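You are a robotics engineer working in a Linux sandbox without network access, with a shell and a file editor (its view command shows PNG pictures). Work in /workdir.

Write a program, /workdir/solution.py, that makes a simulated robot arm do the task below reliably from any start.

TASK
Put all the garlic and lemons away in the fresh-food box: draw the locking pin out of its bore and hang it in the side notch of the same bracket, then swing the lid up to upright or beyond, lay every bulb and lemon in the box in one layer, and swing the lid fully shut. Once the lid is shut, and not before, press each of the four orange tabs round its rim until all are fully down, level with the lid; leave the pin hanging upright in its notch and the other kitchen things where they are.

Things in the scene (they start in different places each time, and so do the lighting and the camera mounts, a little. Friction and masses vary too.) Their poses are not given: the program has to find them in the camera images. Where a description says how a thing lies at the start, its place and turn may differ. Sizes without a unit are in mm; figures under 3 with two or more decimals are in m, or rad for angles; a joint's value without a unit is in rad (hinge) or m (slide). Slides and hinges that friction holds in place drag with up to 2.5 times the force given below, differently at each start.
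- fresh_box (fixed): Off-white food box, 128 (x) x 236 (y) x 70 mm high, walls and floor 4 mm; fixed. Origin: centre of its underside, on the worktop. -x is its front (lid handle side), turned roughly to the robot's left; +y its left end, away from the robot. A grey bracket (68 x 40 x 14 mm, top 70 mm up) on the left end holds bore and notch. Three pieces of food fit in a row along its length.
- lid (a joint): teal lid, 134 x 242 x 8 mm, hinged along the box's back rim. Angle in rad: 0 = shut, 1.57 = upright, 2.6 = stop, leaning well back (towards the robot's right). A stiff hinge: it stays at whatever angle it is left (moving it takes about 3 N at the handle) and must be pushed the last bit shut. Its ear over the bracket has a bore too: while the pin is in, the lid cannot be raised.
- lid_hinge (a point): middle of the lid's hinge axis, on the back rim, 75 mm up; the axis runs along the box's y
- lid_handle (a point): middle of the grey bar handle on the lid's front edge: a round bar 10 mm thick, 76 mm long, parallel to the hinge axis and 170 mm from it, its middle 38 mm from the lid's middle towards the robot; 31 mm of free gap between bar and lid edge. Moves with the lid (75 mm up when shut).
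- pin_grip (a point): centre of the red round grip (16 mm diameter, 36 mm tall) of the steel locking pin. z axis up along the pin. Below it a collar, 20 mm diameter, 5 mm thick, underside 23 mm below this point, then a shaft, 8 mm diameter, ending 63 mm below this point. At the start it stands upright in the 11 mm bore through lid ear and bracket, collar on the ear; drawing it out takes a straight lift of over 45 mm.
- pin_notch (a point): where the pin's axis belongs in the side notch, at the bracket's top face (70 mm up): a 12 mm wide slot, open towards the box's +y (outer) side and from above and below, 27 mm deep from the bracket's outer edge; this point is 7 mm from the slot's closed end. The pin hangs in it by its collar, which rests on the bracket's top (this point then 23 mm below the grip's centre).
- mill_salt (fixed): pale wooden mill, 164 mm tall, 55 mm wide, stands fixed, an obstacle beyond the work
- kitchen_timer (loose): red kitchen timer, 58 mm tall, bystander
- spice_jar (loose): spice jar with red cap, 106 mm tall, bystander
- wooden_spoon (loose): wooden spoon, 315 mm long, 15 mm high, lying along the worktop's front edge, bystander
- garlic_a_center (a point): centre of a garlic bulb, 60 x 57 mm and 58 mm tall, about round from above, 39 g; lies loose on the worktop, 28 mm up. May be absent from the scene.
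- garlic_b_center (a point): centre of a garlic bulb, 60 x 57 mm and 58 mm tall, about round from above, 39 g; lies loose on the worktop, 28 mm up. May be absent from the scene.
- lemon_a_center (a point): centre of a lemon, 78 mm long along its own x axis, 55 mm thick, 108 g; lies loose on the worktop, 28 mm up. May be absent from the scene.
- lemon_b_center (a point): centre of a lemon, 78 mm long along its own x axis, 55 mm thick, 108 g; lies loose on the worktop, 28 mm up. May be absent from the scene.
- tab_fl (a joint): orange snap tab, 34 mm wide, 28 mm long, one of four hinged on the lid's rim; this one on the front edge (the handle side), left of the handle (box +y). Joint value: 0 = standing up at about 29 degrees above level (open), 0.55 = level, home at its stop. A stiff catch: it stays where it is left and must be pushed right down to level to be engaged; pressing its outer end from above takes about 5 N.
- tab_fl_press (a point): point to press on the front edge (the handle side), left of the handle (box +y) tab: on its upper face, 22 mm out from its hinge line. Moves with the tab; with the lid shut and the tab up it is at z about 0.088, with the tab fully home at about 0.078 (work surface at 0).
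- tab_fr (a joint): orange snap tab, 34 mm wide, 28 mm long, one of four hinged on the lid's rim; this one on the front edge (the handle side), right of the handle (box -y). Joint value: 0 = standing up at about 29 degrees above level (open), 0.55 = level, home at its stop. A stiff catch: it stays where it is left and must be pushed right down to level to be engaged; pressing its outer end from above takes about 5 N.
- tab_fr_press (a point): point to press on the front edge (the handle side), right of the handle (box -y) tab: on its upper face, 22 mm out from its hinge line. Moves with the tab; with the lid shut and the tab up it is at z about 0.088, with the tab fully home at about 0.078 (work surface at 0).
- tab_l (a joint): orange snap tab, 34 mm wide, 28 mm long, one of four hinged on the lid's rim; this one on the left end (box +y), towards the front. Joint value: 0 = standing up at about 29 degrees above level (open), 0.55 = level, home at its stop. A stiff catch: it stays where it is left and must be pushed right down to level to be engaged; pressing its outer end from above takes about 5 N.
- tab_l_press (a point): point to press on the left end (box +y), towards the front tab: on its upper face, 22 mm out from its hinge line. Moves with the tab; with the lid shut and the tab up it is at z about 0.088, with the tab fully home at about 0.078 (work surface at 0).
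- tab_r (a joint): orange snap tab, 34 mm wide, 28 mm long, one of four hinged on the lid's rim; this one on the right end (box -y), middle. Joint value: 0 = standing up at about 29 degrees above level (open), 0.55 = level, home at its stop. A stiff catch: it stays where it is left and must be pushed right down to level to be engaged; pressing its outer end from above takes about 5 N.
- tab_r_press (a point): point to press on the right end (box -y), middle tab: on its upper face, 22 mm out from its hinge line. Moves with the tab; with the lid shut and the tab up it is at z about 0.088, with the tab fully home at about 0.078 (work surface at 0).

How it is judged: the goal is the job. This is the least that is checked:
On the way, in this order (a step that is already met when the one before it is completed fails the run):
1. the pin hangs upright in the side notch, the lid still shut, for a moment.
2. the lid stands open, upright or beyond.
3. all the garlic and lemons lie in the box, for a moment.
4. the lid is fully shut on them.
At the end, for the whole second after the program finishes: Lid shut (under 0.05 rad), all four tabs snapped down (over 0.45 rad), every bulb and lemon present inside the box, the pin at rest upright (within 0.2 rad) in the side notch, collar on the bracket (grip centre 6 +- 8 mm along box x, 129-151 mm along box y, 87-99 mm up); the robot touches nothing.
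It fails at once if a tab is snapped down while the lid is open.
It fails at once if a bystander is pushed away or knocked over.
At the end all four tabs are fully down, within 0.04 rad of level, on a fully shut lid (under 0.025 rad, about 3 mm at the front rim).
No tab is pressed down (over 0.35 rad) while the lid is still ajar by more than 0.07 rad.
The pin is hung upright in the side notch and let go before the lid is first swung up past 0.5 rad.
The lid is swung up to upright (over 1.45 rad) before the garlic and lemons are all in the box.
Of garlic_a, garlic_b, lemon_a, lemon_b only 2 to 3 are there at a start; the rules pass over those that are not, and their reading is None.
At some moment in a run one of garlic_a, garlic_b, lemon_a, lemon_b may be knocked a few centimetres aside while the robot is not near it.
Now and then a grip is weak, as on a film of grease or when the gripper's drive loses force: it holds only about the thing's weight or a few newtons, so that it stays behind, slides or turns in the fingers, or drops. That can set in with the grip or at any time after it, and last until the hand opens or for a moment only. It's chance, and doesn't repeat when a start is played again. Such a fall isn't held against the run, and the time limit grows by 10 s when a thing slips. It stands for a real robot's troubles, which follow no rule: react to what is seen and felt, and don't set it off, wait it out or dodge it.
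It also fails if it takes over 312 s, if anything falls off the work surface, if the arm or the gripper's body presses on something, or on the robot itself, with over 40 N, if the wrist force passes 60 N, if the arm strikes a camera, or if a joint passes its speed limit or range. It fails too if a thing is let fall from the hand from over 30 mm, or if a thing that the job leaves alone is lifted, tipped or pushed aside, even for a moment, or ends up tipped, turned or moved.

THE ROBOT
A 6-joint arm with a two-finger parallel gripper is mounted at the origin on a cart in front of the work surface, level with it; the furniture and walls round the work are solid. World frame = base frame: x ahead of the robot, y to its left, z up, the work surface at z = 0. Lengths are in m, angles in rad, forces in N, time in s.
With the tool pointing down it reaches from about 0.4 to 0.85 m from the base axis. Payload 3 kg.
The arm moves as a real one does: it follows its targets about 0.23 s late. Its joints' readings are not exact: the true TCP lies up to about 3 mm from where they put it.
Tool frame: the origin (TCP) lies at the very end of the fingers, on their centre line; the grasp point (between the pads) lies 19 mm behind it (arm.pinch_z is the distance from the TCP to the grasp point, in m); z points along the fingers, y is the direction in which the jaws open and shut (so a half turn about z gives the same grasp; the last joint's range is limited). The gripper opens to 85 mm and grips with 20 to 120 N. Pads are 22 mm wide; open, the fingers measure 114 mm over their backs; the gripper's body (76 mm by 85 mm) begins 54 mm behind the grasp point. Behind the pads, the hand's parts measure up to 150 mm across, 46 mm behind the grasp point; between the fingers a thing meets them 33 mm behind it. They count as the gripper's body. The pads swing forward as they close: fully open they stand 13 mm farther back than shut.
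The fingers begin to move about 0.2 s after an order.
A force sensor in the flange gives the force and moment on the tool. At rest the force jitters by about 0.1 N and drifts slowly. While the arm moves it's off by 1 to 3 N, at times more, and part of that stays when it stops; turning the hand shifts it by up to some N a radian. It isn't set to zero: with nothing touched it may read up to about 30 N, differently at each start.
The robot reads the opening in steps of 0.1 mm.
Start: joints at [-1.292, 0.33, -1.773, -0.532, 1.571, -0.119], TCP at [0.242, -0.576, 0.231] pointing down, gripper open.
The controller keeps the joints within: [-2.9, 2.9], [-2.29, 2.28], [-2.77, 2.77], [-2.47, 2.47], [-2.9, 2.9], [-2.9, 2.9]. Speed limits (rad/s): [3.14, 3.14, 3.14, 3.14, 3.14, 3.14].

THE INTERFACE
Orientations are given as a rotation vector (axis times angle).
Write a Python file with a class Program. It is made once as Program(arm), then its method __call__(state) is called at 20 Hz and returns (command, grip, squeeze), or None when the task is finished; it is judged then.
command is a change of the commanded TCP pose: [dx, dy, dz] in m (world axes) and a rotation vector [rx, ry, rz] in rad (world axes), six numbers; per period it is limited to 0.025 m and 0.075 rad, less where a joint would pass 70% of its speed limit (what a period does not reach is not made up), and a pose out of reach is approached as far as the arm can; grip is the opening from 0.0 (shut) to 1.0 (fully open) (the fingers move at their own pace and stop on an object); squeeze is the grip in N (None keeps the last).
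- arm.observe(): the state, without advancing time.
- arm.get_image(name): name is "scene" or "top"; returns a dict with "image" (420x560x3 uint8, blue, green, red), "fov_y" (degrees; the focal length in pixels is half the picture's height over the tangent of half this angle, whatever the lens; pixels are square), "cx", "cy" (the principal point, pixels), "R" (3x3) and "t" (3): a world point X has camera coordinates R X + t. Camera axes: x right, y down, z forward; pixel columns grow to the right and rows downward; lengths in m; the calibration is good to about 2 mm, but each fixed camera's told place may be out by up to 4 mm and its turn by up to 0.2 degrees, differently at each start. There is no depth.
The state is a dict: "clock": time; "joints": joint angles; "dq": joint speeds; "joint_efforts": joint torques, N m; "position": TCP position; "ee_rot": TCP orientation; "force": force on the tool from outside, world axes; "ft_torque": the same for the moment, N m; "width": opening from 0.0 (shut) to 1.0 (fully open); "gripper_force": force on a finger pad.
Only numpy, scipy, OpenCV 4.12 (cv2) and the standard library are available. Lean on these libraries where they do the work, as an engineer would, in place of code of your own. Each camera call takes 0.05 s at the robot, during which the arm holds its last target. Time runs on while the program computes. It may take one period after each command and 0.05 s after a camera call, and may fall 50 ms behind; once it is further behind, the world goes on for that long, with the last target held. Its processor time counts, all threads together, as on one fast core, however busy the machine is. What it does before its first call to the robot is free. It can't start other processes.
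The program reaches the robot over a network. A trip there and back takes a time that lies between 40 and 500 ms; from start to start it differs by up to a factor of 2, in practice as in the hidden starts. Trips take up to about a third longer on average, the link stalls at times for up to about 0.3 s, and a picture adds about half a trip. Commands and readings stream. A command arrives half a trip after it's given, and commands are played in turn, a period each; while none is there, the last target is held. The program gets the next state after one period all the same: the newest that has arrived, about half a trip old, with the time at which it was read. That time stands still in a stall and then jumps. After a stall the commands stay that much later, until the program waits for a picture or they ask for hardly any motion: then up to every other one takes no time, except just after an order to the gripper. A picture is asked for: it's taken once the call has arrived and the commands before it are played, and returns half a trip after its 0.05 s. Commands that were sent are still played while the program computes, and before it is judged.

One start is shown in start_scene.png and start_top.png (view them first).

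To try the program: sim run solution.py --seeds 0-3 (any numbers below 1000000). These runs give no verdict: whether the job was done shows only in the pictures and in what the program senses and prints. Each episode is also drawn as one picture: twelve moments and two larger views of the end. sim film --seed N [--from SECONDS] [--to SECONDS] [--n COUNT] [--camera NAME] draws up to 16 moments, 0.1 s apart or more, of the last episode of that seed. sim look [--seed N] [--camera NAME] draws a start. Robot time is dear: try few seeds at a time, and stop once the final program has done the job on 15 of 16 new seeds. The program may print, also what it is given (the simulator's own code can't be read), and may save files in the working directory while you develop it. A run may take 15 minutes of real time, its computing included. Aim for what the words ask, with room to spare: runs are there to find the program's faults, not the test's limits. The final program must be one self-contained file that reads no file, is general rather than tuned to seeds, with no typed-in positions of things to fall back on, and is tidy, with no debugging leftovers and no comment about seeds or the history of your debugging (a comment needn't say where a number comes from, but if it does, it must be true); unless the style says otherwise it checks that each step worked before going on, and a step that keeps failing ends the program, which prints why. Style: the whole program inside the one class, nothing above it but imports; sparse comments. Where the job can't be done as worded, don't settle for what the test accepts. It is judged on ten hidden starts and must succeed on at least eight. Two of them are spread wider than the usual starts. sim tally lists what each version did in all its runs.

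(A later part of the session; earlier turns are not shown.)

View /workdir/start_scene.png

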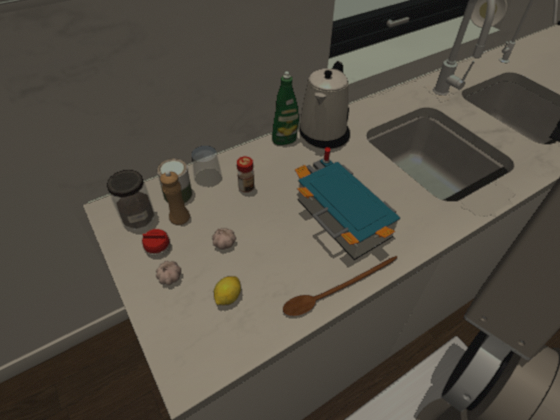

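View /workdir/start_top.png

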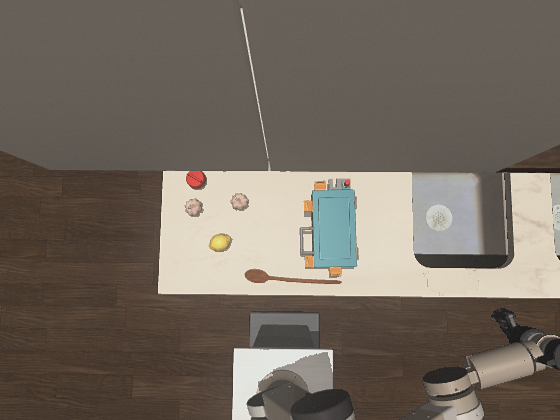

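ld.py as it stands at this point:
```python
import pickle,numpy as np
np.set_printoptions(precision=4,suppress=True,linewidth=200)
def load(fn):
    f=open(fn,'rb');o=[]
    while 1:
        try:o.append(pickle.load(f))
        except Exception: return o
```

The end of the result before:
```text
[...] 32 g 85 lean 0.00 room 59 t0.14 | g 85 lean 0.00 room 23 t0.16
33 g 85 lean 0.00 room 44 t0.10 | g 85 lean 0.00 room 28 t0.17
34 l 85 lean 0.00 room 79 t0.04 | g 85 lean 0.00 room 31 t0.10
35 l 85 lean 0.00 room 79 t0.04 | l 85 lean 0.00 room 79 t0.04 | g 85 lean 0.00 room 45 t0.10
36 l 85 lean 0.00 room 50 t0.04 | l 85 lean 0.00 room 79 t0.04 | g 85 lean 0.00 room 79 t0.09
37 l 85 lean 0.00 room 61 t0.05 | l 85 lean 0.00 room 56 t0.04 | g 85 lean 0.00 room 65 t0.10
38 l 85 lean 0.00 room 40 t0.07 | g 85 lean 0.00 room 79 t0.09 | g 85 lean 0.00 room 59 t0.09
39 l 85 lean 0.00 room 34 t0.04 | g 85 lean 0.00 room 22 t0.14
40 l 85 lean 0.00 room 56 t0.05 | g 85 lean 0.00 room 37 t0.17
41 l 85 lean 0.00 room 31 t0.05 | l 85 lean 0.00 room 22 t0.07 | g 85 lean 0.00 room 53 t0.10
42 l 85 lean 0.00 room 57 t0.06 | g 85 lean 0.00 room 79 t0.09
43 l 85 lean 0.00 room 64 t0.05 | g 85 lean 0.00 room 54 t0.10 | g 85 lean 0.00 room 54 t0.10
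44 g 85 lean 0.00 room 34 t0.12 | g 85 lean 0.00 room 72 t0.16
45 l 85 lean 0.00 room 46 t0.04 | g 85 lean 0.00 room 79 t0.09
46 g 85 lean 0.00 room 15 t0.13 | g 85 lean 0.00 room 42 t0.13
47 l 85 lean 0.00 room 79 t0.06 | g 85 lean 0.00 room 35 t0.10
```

```bash
cd /workdir; cat > parts/job.py <<'E'
    # ---- the job

    def job(self):
        views = self.look()
        self.find_box(views)
        self.find_bystanders(views)
        food = self.food_outside(views)
        yield from self.touch_box()
        yield from self.hang_pin()
        views = yield from self.open_lid()
        yield from self.load_food(views, len(food))
        yield from self.shut_lid()
        for name in self.TABS:
            yield from self.press_tab(name)
        views = yield from self.look_from_aside()
        if self.find_pin(views) != "notch":
            raise self.Failed("the pin no longer hangs in its notch")
        print("Done.")

    def look_from_aside(self, height=None):
        height = height or self.LOOKOUT[2]
        yield from self.rise(height - 0.02)
        yield from self.move(np.r_[self.LOOKOUT[:2], height], self.hand())
        yield from self.settle(0.003)
        return self.look()

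    def touch(self, start, direction, reach, speed, hand):
        """Find a surface with the shut fingertips."""
        above = np.r_[start[:2], 0.105]
        yield from self.rise(above[2])
        yield from self.move(above, hand)
        yield from self.move(start, speed=0.06)
        yield from self.tare()
        contact = yield from self.feel(start + reach * np.array(direction), speed, 4.0)
        if contact is None:
            raise self.Failed("the lid is not where the cameras put it")
        return contact

    def touch_box(self):
        """Correct the cameras' pose of the box by touching the lid's top, front and right end."""
        self.opening, self.squeeze = 0.0, 60.0
        yield from self.move(np.r_[self.LID_SPOT[:2], 0.13], self.hand(np.pi / 2))
        yield from self.hold(1.2)
        self.position = np.array(self.state["position"])
        top = yield from self.touch(self.LID_SPOT + (0.01, 0, 0.0055), (0, 0, -1), 0.012, 0.002, None)
        self.height_error = top[2] - self.LID_TOP
        depth, reach = self.LID_TOP - 0.007, self.LID_HALF + 0.011
        front = yield from self.touch(np.array([-reach[0] - 0.013, 0.028, depth]), (1, 0, 0), 0.026, 0.005, None)
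        yield from self.move(self.here - (0.004, 0, 0))
        self.box[:2] = self.to_world([front[0] + reach[0], 0, 0])[:2]
        end = yield from self.touch(np.array([0.048, -reach[1] - 0.013, depth]), (0, 1, 0), 0.026, 0.005, self.hand())
        yield from self.move(self.here - (0, 0.004, 0))
        self.box[:2] = self.to_world([0, end[1] + reach[1], 0])[:2]
        self.note('touch', top, front, end)

    # ---- the pin

    def hang_pin(self):
        for attempt in range(5):
            yield from self.carry_pin(attempt)
            place = self.find_pin((yield from self.look_from_aside(0.16)))
            if place == "notch":
                return
            if place != "bore":
                raise self.Failed("the pin has fallen")
        raise self.Failed("the pin does not come out of its bore")

    def carry_pin(self, attempt):
        hold = np.array([0, 0, -0.009])
        start = self.BORE + hold
        self.opening, self.squeeze = 0.032, 25.0
        yield from self.rise(0.135)
        yield from self.move(np.r_[start[:2], 0.135], self.hand())
        yield from self.tare()
        if (yield from self.feel(start, 0.03, 8.0)) is not None:
            return (yield from self.rise(0.135))
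        yield from self.tare()
        yield from self.set_opening(0.0)
        self.note('pin grip', self.width, self.load, self.state['gripper_force'])
        if abs(self.width - 0.016) < 0.003:
            yield from self.pin_to_notch(start, self.NOTCH + hold)
        yield from self.set_opening(0.026)
        yield from self.rise(0.135, 0.08)

    def pin_to_notch(self, start, end):
        clear = start[2] + 0.047
        c = yield from self.feel(np.r_[start[:2], clear], 0.025, 20.0)
        self.note('lifted', c, self.width, self.load)
        yield from self.tare()
        if self.width < 0.012:
            return
        c = yield from self.feel(np.r_[end[:2], clear], 0.02, 8.0)
        self.note('across', c, self.width, self.load)
        yield from self.tare()
        for z, speed in ((end[2] + 0.034, 0.02), (end[2] + 0.026, 0.005), (end[2] + 0.004, 0.015), (end[2] - 0.003, 0.003)):
            c = yield from self.feel(np.r_[end[:2], z], speed, 6.0)
            self.note('down', z, c, self.width, self.load)
            if c is not None:
                break

    # ---- the lid

    def handle_pose(self, angle, tilt, y, back=0.0):
        """Where the hand has the bar between its pads. It leans to the front by `tilt` when the lid is shut."""
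        hand = self.hand(0, (np.interp(angle, [0, self.LID_OPEN], [-tilt, 0.4]), 0))
        return self.on_lid(angle, self.HANDLE_RADIUS, y) + hand.apply([0, 0, 0.016 - back]), hand

    def plan_handle(self, food):
        options = [(tilt, self.HANDLE_Y + shift) for tilt in (0.87, 0.75, 0.62) for shift in (0, -0.012, 0.012)]
        room = []
        for tilt, y in options:
            poses = [self.handle_pose(angle, tilt, y, back) for angle, back in ((0, 0), (0, 0.04), (0.3, 0), (0.6, 0))]
            points = np.array([self.hand_points(hand, point, 0, 0.024) for point, hand in poses])
            room.append(min(self.clearance(points, self.tall_things, food).min(), 0.01)
                        + 0.02 * tilt - 0.1 * abs(y - self.HANDLE_Y))
        return options[np.argmax(room)]

    def swing_lid(self, goal, food):
        """Lead the bar round its arc between fingers that stand just clear of it, so that nothing can bind."""
        tilt, y = self.plan_handle(food)
        point, hand = self.handle_pose(self.lid, tilt, y, back=0.04)
        self.opening, self.squeeze = 0.024 if self.lid == 0 else 0.04, 40.0
        yield from self.rise(max(point[2], 0.15))
        yield from self.move(np.r_[point[:2], self.here[2]], hand)
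        yield from self.move(point, speed=0.15)
        yield from self.tare()
        angle = self.lid
        if (yield from self.feel(self.handle_pose(angle, tilt, y)[0], 0.03, 10.0)) is None:
            yield from self.set_opening(0.0135)
            pk = 0
            for u in np.linspace(0, 1, int((1.5 + 2.4 * abs(goal - self.lid)) / self.PERIOD)):
                pk = max(pk, np.linalg.norm(self.load))
                if np.linalg.norm(self.load) > 28:
                    break
                angle = self.lid + (goal - self.lid) * u * u * (3 - 2 * u)
                point, hand = self.handle_pose(angle, tilt, y)
                yield self.command(self.to_world(point), self.world_rotation(hand))
            yield from self.hold(0.4)
            self.note('swing', tilt, y, angle, pk, self.load, self.width)
            yield from self.set_opening(0.024)
        yield from self.move(self.handle_pose(angle, tilt, y, back=0.035)[0], speed=0.1)
        return angle

    def open_lid(self):
        self.lid = 0.0
        views = self.look()
        for _ in range(4):
            yield from self.swing_lid(self.LID_OPEN, self.food_outside(views))
            views = yield from self.look_from_aside()
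            self.lid = self.lid_angle(views)
            self.note('lid', self.lid)
            if self.lid > 2.1:
                return views
            if self.lid < 0.07:
                self.lid = 0.0
        raise self.Failed("the lid does not open")

    def shut_lid(self):
        for _ in range(4):
            yield from self.swing_lid(0.01, [])
            self.lid = self.lid_angle((yield from self.look_from_aside(0.2)))
            self.note('lid', self.lid)
            if self.lid < 0.16:
                contact = yield from self.press(self.LID_SPOT[:2], (0, 0), self.LID_TOP, 0.024, self.hand(np.pi / 2))
                if contact is not None and contact < self.LID_TOP + 0.001:
                    return
        raise self.Failed("the lid does not shut")

    def press(self, spot, drift, home, travel, hand):
        """Push a hinged part down with the shut fingertips until it stops. Returns the height at which it did."""
        self.opening, self.squeeze = 0.0, 60.0
        start = np.r_[np.subtract(spot, drift), home + travel]
        yield from self.rise(0.125)
        yield from self.move(np.r_[start[:2], 0.125], hand)
        yield from self.move(start, speed=0.1)
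        yield from self.tare()
        contact = yield from self.feel(np.r_[spot, home + 0.002], 0.009, 24.0)
        drag = np.linalg.norm(self.load)
        if contact is None:
            contact = yield from self.feel(np.r_[spot, home - 0.008], 0.002, np.clip(drag + 9, 17, 26))
        self.note('press', drag, contact, self.load)
        yield from self.rise(0.125, 0.15)
        return None if contact is None else contact[2]

    def press_tab(self, name):
        hinge, way = np.array(self.TABS[name])
        for _ in range(3):
            contact = yield from self.press(hinge + 0.025 * way, 0.004 * way, self.TAB_HOME, 0.018,
                                            self.hand(abs(way[0]) * np.pi / 2))
            if contact is not None and abs(contact - self.TAB_HOME) < 0.0015:
                return
        raise self.Failed(f"the {name} tab does not go down")

    # ---- the food

    def load_food(self, views, count):
        for _ in range(8):
            outside, inside = self.food_outside(views), self.food_inside(views)
            self.note('out', [(f['kind'], f['at']) for f in outside], 'in', [(f['kind'], f['at'], f['angle'], f['strength']) for f in inside])
            if not outside:
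                if len(inside) < count:
                    raise self.Failed("a piece of food is neither in the box nor on the worktop")
                return
            item = min(outside, key=lambda f: (f["kind"] != "lemon", np.linalg.norm(f["at"])))
            yield from self.put_away(item, [f for f in outside if f is not item], inside)
            views = yield from self.look_from_aside()
        raise self.Failed("the food cannot be brought into the box")

    def safe_height(self, start, end):
        """A height for the fingertips at which hand and load clear everything on a straight way."""
        way = np.linspace(start[:2], end[:2], 40)
        return max([0.11] + [height + 0.035 for spot, radius, height in self.tall_things
                             if self.gap(way, spot).min() < radius + 0.09])

    def put_away(self, item, others, inside):
        hand, opening, room = self.plan_pick(item, others)
        grasp = np.r_[item["at"], 0.028] + hand.apply([0, 0, self.FOOD_DEPTH])
        slot = max((0.076, -0.076, 0.0), key=lambda y: min([0.1] + [abs(f["at"][1] - y) for f in inside]))
        centre, lay, room2 = self.plan_place(item["kind"], inside, slot)
        rest = centre + lay.apply([0, 0, self.FOOD_DEPTH])
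        self.note('plan', item['kind'], room, room2, centre)

        self.opening, self.squeeze = opening, 25.0
        yield from self.move(np.r_[grasp[:2], self.here[2] - 0.03], hand)
        yield from self.move(np.r_[grasp[:2], 0.075], speed=0.25)
        yield from self.tare()
        if not self.still_there(item):
            self.note('moved')
            return
        if (yield from self.feel(grasp, 0.035, 8.0)) is not None:
            self.note('blocked')
            return
        yield from self.set_opening(0.0)
        held = self.width
        self.note('grip', held, self.state['gripper_force'], self.load)
        if held > 0.045:
            height = self.safe_height(grasp, rest)
            yield from self.rise(height, 0.15)
            yield from self.move(np.r_[rest[:2], height], lay, 0.25)
            yield from self.move(np.r_[rest[:2], 0.092], speed=0.15)
            yield from self.tare()
            self.note('over', self.width, self.state['gripper_force'])
            if self.width > 0.045:
                c = yield from self.feel(rest + (0, 0, 0.004), 0.02, 7.0)
                if c is None:
                    c = yield from self.feel(rest - (0, 0, 0.004), 0.004, 4.0)
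                self.note('laid', rest, c, self.load, self.width)
        self.squeeze = 20.0
        yield from self.set_opening(min(self.width + 0.005, self.FULL_OPENING))
        yield from self.rise(0.09, 0.1)

E
cat >> parts/vision.py <<'E'

    def food_inside(self, views):
        return [item for item in self.food_in(views["top"], (-0.13, -0.19), (0.13, 0.19))
                if np.all(np.abs(item["at"]) < (0.045, 0.1))]

    def still_there(self, item):
        """A last look from the side, with the hand just above the piece."""
        seen = self.food_in(self.picture("scene"), item["at"] - 0.13, item["at"] + 0.13)
        self.note('hover', [(f['kind'], f['at']-item['aside'], f['whole']) for f in seen])
        return any(f["kind"] == item["kind"] and self.gap(f["at"], item["at"]) < 0.009 for f in seen)

    def pin_match(self, view, centre, axis):
        """Overlap of the red in a picture with the pin's grip at a given place."""
        across = Rotation.align_vectors([axis], [(0, 0, 1)])[0]
        ring = [(0.008 * np.cos(a), 0.008 * np.sin(a), z) for a in np.arange(12) * np.pi / 6 for z in (-0.018, 0.018)]
        outline = self.project(view, centre + across.apply(ring))
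        u, v = np.int32(outline.mean(axis=0)) - 14
        red = ((view["red"] > 0.5) & (view["yellow"] < 0.3))[v:v + 29, u:u + 29]
        mask = np.zeros(red.shape, np.uint8)
        cv2.fillConvexPoly(mask, cv2.convexHull(np.int32((outline - (u, v)) * 16)), 1, shift=4)
        return (red & mask).sum() / (red | mask).sum()

    def find_pin(self, views):
        places = {"bore": [self.BORE + (dx, dy, 0) for dx in (-0.003, 0, 0.003) for dy in (-0.003, 0, 0.003)],
                  "notch": [self.NOTCH + (dx, dy, 0) for dx in (-0.003, 0, 0.003) for dy in (-0.006, -0.002, 0.002, 0.006)]}
        for name, centres in places.items():
            sc = [self.pin_match(views["scene"], centre, (0, 0, 1)) for centre in centres]
            self.note(name, max(sc), centres[np.argmax(sc)])
            if max(sc) > 0.55:
                return name
E
cat >> parts/dbg.py <<'E'
    def note(self, *a):
        def f(x):
            if isinstance(x, (list, tuple)): return '[' + ' '.join(map(f, x)) + ']'
            if isinstance(x, np.ndarray): return '(' + ' '.join(map(f, x.tolist())) + ')'
            if isinstance(x, (float, np.floating)): return f'{x*1000:.1f}m' if abs(x) < .4 else f'{x:.2f}'
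            return str(x)
        print(f"{self.state['clock']:.1f}", *map(f, a))
E
cat > build.sh <<'E'
cat parts/head.py parts/core.py parts/job.py parts/plan.py parts/motion.py parts/vision.py parts/dbg.py > dev.py
E
sh build.sh; time sim run dev.py --seeds 3
```

```text
seed 3: ran (180.91 s, 1.11 s of it while the program computed)
  peaks (forces smoothed over 0.04 s; joint_speed as a share of its limit): {'wrist_N': 26.9, 'joint_speed': 0.56}
  printed:
    log 4
    22.8 touch (-43.0m 28.1m 78.6m) (-76.9m 28.3m 72.4m) (48.1m -133.0m 71.9m)
    28.1 pin grip 15.0m (347.4m -0.79 2.72) 24.62
    30.4 lifted None 15.0m (-207.3m 287.1m -1.12)
    32.7 across None 15.0m (145.5m -65.7m 1.32)
    34.4 down 118.0m None 15.0m (-1.10 18.0m 97.0m)
    36.3 down 110.0m None 15.0m (-0.73 -0.59 33.8m)
    38.1 down 88.0m None 15.0m (-0.59 -330.3m 14.8m)
    39.9 down 81.0m (6.1m 140.1m 84.0m) 15.0m (-2.23 -3.70 7.30)
    43.5 bore 0.0m (37.0m 135.0m 102.0m)
    43.5 notch 0.56 (9.0m 142.0m 93.0m)
    57.1 swing 0.87 -38.0m 2.35 13.27 (-1.00 -0.43 3.91) 13.6m
    60.1 lid 2.34
    60.1 out [[lemon (-280.4m 109.5m)] [lemon (-235.0m -54.6m)] [garlic (-387.6m -93.2m)]] in []
    60.1 plan lemon 74.7m 7.3m (-0.0m 68.0m 32.0m)
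    64.3 hover [[lemon (-5.4m -0.1m) False]]
    67.4 grip 53.0m 22.70 (1.26 -13.63 18.40)
    71.1 over 52.7m 26.52
    75.8 laid (-0.0m 71.6m 17.4m) (0.1m 71.9m 21.3m) (3.43 -1.42 5.72) 52.7m
    80.4 out [[lemon (-280.4m 109.5m)] [garlic (-387.5m -93.1m)]] in [[lemon (0.2m 75.1m) 0.75 0.54]]
    80.4 plan lemon 14.5m 7.3m (-0.0m -68.0m 32.0m)
    85.0 hover [[lemon (-0.5m -6.5m) False]]
    88.1 grip 53.8m 24.35 (1.35 -6.92 8.86)
    94.4 over 53.7m 26.49
    98.7 laid (-0.0m -71.6m 17.4m) (0.1m -71.5m 21.6m) (-0.41 -2.37 5.51) 53.7m
    103.3 out [[garlic (-387.5m -93.0m)]] in [[lemon (0.2m 75.0m) 0.75 0.54] [lemon (1.7m -71.1m) 1.14 0.54]]
    103.3 plan garlic 76.2m 8.3m (-0.0m 4.0m 32.0m)
    108.3 hover [[garlic (-0.2m -0.5m) True]]
    111.6 grip 54.3m 23.22 (5.41 -9.67 14.63)
    116.2 over 54.0m 26.44
    121.7 laid (-0.0m 4.0m 17.0m) (0.1m 4.1m 17.7m) (-2.81 -6.70 11.51) 54.0m
    126.3 out [] in [[lemon (0.3m 75.1m) 0.75 0.54] [lemon (1.6m -71.3m) 1.14 0.54] [garlic (-2.1m 6.6m) 0.0m 94.8m]]
    138.4 swing 0.87 -38.0m 10.0m 7.46 (-19.2m -0.49 1.89) 13.6m
    142.5 lid 20.0m
    150.5 press 3.99 (-53.1m 28.2m 78.9m) (-2.43 -8.87 18.46)
    157.5 press 8.11 (-92.6m 70.8m 76.8m) (-5.88 -10.25 14.76)
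    166.0 press 10.76 (-90.6m -102.3m 76.4m) (-8.77 -7.35 18.42)
    172.5 press 230.8m (-92.0m -102.7m 76.4m) (-2.63 -9.66 16.22)
    179.0 press 0.64 (-92.0m -102.7m 76.4m) (-2.58 -9.77 16.50)
    Stopped: the front right tab does not go down.
seed 3 drawn, picture: /workdir/pics/film_56_3.png
1 run

real	2m8.853s
user	0m0.021s
sys	0m0.007s
```

View /workdir/pics/film_56_3.png

```bash
cd /workdir; cat > im.py <<'E'
import sys,cv2
from ld import *
def crop(v,c,h,s):
    f=210/np.tan(np.radians(v['fov_y'])/2); b=v['box']; cs,sn=np.cos(b[2]),np.sin(b[2])
    X=np.array([b[0]+cs*c[0]-sn*c[1],b[1]+sn*c[0]+cs*c[1],c[2]]); p=v['R']@X+v['t']; u=p[:2]/p[2]*f+[v['cx'],v['cy']]
    a=cv2.getRectSubPix(v['image'],(2*h,2*h),tuple(map(float,u))); return cv2.resize(a,None,fx=s,fy=s,interpolation=cv2.INTER_CUBIC)
if __name__=='__main__':
    I=load(f'logs/r{sys.argv[1]}.img')[2:]; o=[]
    for n,t,v,b in I:
        a=crop(v,(-.03,0,.07),80,2) if n=='top' else cv2.convertScaleAbs(crop(v,(-.03,0,.07),80,2),alpha=1.5)
        cv2.putText(a,f'{t:.0f}',(5,20),0,.6,(0,0,255),2); o.append(a)
    while len(o)%6: o.append(o[0]*0)
    cv2.imwrite('z.png',np.vstack([np.hstack(o[i:i+6]) for i in range(0,len(o),6)]))
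E
python3 im.py 4; python3 - <<'E'
from ld import *
L=load('logs/r4.log')
for i,(st,p,g,b,h) in enumerate(L):
    t=st['clock']
    if (65.5<t<68 or 152<t<158 or 74<t<76.8) and i%3==0: print(round(st['clock'],2),(p*1000).round(1),(st['position']*1000).round(1),st['force'].round(1),round(st['width']*85,1),round(st['gripper_force'],1))
E
```

View /workdir/z.png

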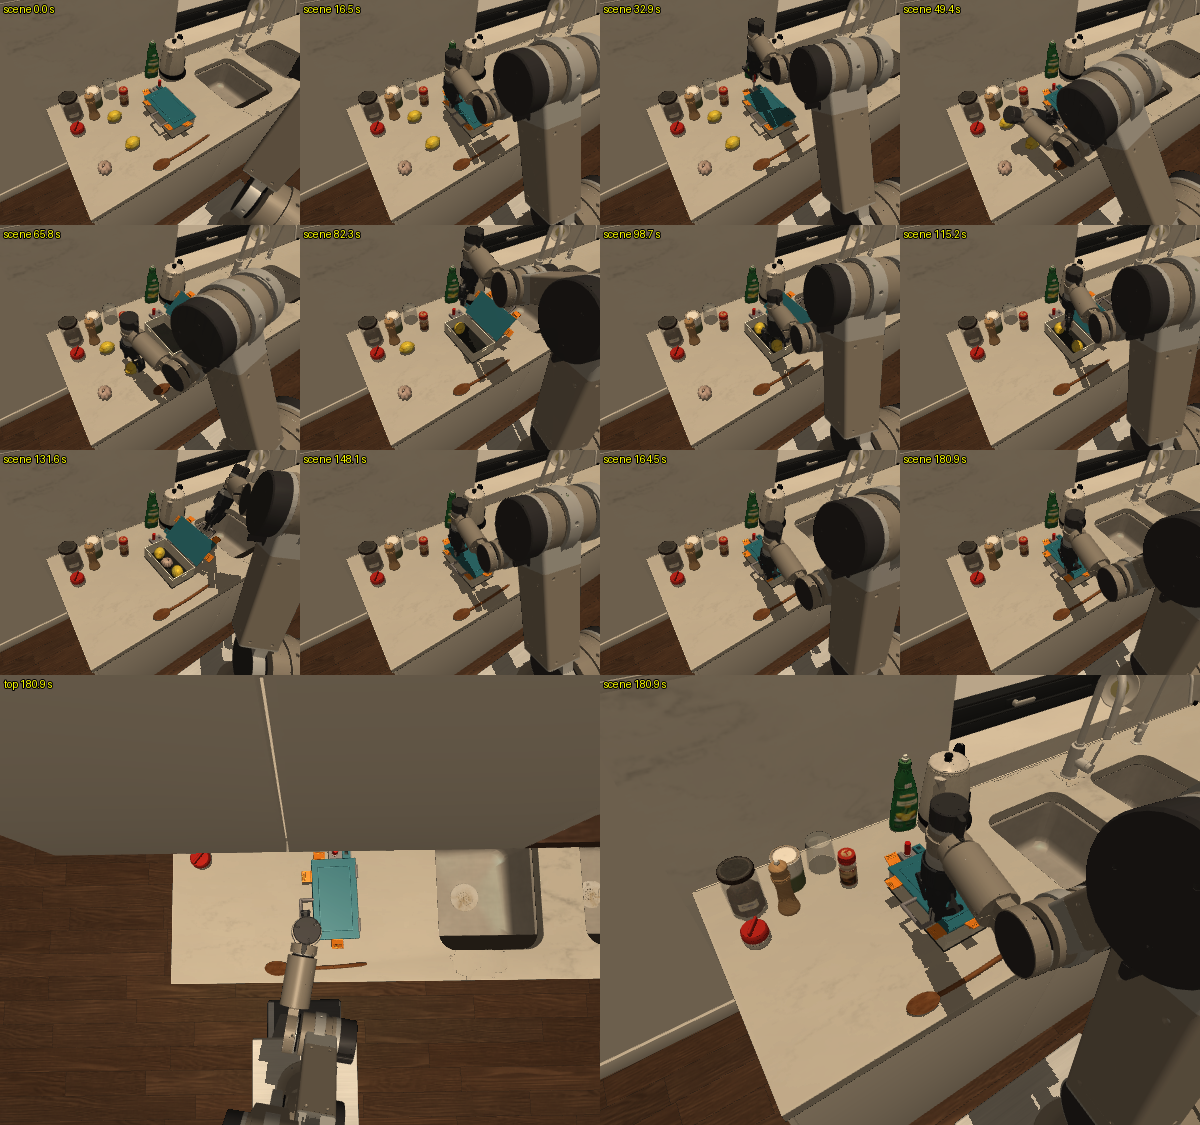

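```text
65.54 [509.3 133.6  36.1] [509.3 133.5  49.7] [ 4.2 -0.   0.5] 85.0 0.0
65.69 [509.3 133.6  30.9] [509.3 133.5  45. ] [ 5.1 -0.   0.5] 85.0 0.0
65.84 [509.3 133.6  25.6] [509.1 133.5  39.8] [4.  0.2 0.5] 85.0 0.0
65.99 [509.3 133.6  20.4] [508.8 133.4  34.4] [ 4.2 -0.   0.5] 85.0 0.0
66.14 [509.3 133.6  15.1] [508.3 133.4  28.9] [ 3.8 -0.2  0.6] 85.0 0.0
66.29 [509.3 133.6  12.6] [507.6 133.3  23.2] [ 4.1 -0.4  1.3] 85.0 0.0
66.44 [509.3 133.6  12.6] [506.9 133.2  17.7] [4.4 0.5 0.8] 85.0 0.0
66.59 [509.3 133.6  12.6] [508.2 133.4  14.2] [ 3.5 -0.1  1.4] 85.0 0.0
66.73 [509.3 133.6  12.6] [508.8 133.4  13. ] [ 2.8 -0.2  0.8] 85.0 0.0
66.89 [509.3 133.6  12.6] [509.1 133.5  12.7] [ 3.  -0.   0.7] 85.0 0.0
67.04 [509.3 133.6  12.6] [509.2 133.5  12.6] [ 3.4 -0.4  0.6] 85.0 0.0
67.19 [509.3 133.6  12.6] [509.3 133.5  12.6] [ 3.6 -0.1  0.4] 65.9 0.0
67.34 [509.3 133.6  12.6] [509.6 133.6  12.9] [-8.9 -2.  19. ] 53.0 22.7
67.46 [509.3 133.6  18.5] [509.6 133.6  12.9] [-8.7 -2.2 18.9] 53.0 22.7
67.46 [509.3 133.6  33.6] [509.6 133.6  12.9] [-8.7 -2.2 18.9] 53.0 22.7
67.78 [509.3 133.6  53.9] [509.6 133.5  12.9] [-8.9 -2.  18.9] 53.0 22.7
67.94 [509.3 133.6  75.5] [509.9 133.6  13.5] [ 3.  -0.4 -1. ] 52.7 26.5
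74.09 [641.7 -98.   34.6] [641.7 -98.   42.7] [ 2.9  0.8 -0.9] 52.7 26.5
74.23 [641.7 -98.   31.6] [641.7 -98.   39.8] [ 4.   0.2 -0.6] 52.7 26.5
74.39 [641.7 -98.   28.6] [641.7 -98.   36.7] [ 3.7  0.2 -0.4] 52.7 26.5
74.54 [641.7 -98.   25.6] [641.7 -98.   33.7] [ 3.1 -0.  -0.7] 52.7 26.5
74.69 [641.7 -98.   22.6] [641.7 -98.   30.7] [ 3.7  0.1 -0.5] 52.7 26.5
74.84 [641.7 -98.   21.1] [641.7 -98.   27.7] [ 3.1  1.  -0.1] 52.7 26.5
74.99 [641.7 -98.   21.1] [641.7 -98.   24.7] [ 3.4 -0.1 -0.6] 52.7 26.5
75.14 [641.7 -98.   21.1] [641.6 -98.   22.3] [ 3.8  0.2 -1.4] 52.7 26.5
75.29 [641.7 -98.   20.9] [641.6 -98.   21.4] [ 4.2  0.1 -0.9] 52.7 26.5
75.44 [641.7 -98.   20.3] [641.7 -98.   21.3] [ 4.1 -0.1  0.5] 52.7 26.6
75.58 [641.7 -98.   19.7] [641.8 -98.   21.1] [ 3.6 -0.9  1.3] 52.7 26.7
75.74 [642.  -98.1  22.9] [642.  -98.1  20.9] [ 2.7 -2.3  4.3] 52.7 26.9
75.89 [642.  -98.1  22.9] [642.2 -98.2  20.6] [ 2.  -5.4  7.7] 52.7 27.2
76.04 [642.  -98.1  22.9] [642.2 -98.2  20.7] [ 1.7 -5.4  7.5] 52.7 27.1
76.19 [642.  -98.1  22.9] [642.2 -98.   20.6] [ 3.8  0.4 -0.1] 57.7 0.1
76.34 [642.  -98.1  22.9] [642.2 -98.   21.1] [4.6 0.5 0.1] 57.7 0.2
76.48 [642.  -98.1  24.6] [642.6 -98.1  22.5] [3.8 0.7 0.5] 57.7 0.2
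76.64 [642.  -98.1  32.4] [642.8 -98.1  23.2] [3.4 1.  0.1] 57.7 0.2
76.79 [642.  -98.1  44.6] [643.3 -98.3  25.2] [ 3.6  0.2 -0.1] 57.7 0.2
152.01 [637.8 -10.   95.6] [635.4 -10.7 115. ] [ 2.8 -0.5  0.5] 0.0 0.0
152.08 [637.8 -10.   95.6] [637.1 -10.5 110.6] [ 2.1 -1.   0.9] 0.0 0.0
152.31 [637.8 -10.   95.6] [640.2 -10.5 100.8] [ 2.5 -0.2  0.5] 0.0 0.0
152.46 [637.8 -10.   95.6] [638.9 -10.3  97.5] [2.7 0.2 0.9] 0.0 0.0
152.61 [637.8 -10.   95.6] [638.3 -10.2  96.3] [ 2.2 -1.5  0.4] 0.0 0.0
152.76 [637.8  -9.8  94.7] [638.  -10.1  95.9] [ 2.8 -0.7  0.3] 0.0 0.0
152.91 [637.7  -9.5  93.4] [637.9 -10.1  95.8] [ 2.1 -0.4  0.1] 0.0 0.0
153.06 [637.7  -9.2  92.1] [637.8 -10.   95.2] [ 1.9 -0.5  0.6] 0.0 0.0
153.21 [637.7  -8.8  90.8] [637.8  -9.7  94.2] [ 1.8 -1.2  0.5] 0.0 0.0
153.36 [637.7  -8.5  89.5] [637.7  -9.4  92.9] [ 2.6 -0.5  0.3] 0.0 0.0
153.5 [637.7  -8.2  88.2] [637.7  -9.1  91.7] [ 2.3 -1.2  0.9] 0.0 0.0
153.66 [637.7  -7.9  86.9] [637.7  -8.8  90.3] [ 2.4 -1.   1.4] 0.0 0.0
153.81 [637.7  -7.5  85.6] [638.   -8.6  89.4] [-1.3 -1.6  6.8] -0.0 2.9
153.96 [637.7  -7.2  84.3] [638.   -8.1  88.2] [-1.   0.6  7.1] -0.0 3.3
154.11 [637.7  -6.9  83. ] [638.   -7.5  86.9] [-1.1  0.3  7.2] -0.0 3.2
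154.26 [637.7  -6.5  81.7] [638.   -7.   85.6] [-0.9  2.2  7. ] -0.0 3.3
154.41 [637.7  -6.2  80.3] [637.9  -6.5  84.2] [-1.3  2.3  7.4] -0.0 3.3
154.56 [637.7  -6.   79.6] [637.9  -6.1  82.9] [-0.5  2.8  7.3] -0.0 3.3
154.71 [637.7  -6.   79.6] [637.9  -5.8  81.6] [-0.9  3.1  6.5] -0.0 3.2
154.86 [637.7  -6.   79.6] [637.9  -5.5  80.5] [-0.8  3.2  7. ] -0.0 3.0
155.01 [637.7  -6.   79.4] [637.9  -5.4  80.1] [-0.6  2.8  6.8] -0.0 3.0
155.16 [637.7  -6.   79.1] [637.9  -5.4  80. ] [-0.8  2.8  6.8] -0.0 3.0
155.31 [637.7  -6.   78.8] [637.9  -5.4  79.9] [-1.   2.6  6.9] -0.0 3.0
155.46 [637.7  -6.   78.5] [637.9  -5.4  79.6] [-0.5  2.6  6.2] -0.0 2.9
155.6 [637.7  -6.   78.2] [637.9  -5.4  79.4] [-0.4  2.4  6. ] -0.0 2.9
155.76 [637.7  -6.   77.9] [637.9  -5.4  79.1] [-0.8  3.3  6.2] -0.0 2.9
155.91 [637.7  -6.   77.6] [638.   -5.4  78.9] [-0.5  1.9  5.9] -0.0 2.9
156.05 [637.7  -6.   77.3] [638.   -5.4  78.6] [-0.6  2.1  6.7] -0.0 2.9
156.2 [637.7  -6.   77. ] [638.   -5.4  78.3] [-0.3  2.   6.5] -0.0 2.9
156.36 [637.7  -6.   76.7] [638.1  -5.4  78. ] [-1.2  2.1  7. ] 0.0 3.0
156.51 [637.7  -6.   76.4] [638.1  -5.4  77.8] [-1.7  2.6  7.6] 0.0 3.3
156.66 [637.7  -6.   76.1] [638.2  -5.4  77.6] [-2.   2.5  8.4] 0.0 3.7
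156.81 [637.7  -6.   75.8] [638.2  -5.4  77.3] [-2.2  2.4  8.8] 0.0 4.0
156.96 [637.7  -6.   75.5] [638.3  -5.4  77.1] [-3.1  2.3  9. ] 0.0 4.2
157.11 [637.7  -6.   75.2] [638.3  -5.4  76.8] [-3.5  3.1  9.2] 0.0 4.3
157.26 [637.7  -6.   74.9] [638.3  -5.4  76.5] [-4.   3.3  9.7] 0.0 4.7
157.41 [637.7  -6.   74.6] [638.4  -5.4  76.4] [-6.7  3.9 12.8] -0.0 6.3
157.55 [638.5  -5.4  83.2] [638.5  -5.4  76.3] [-8.8  4.5 15.9] -0.0 7.7
157.71 [638.5  -5.4 101.5] [638.6  -5.4  76.3] [-10.5   4.8  17.6] -0.0 8.6
157.86 [638.5  -5.4 119.8] [638.   -5.4  76.6] [1.9 2.9 3.7] 0.0 2.0
```

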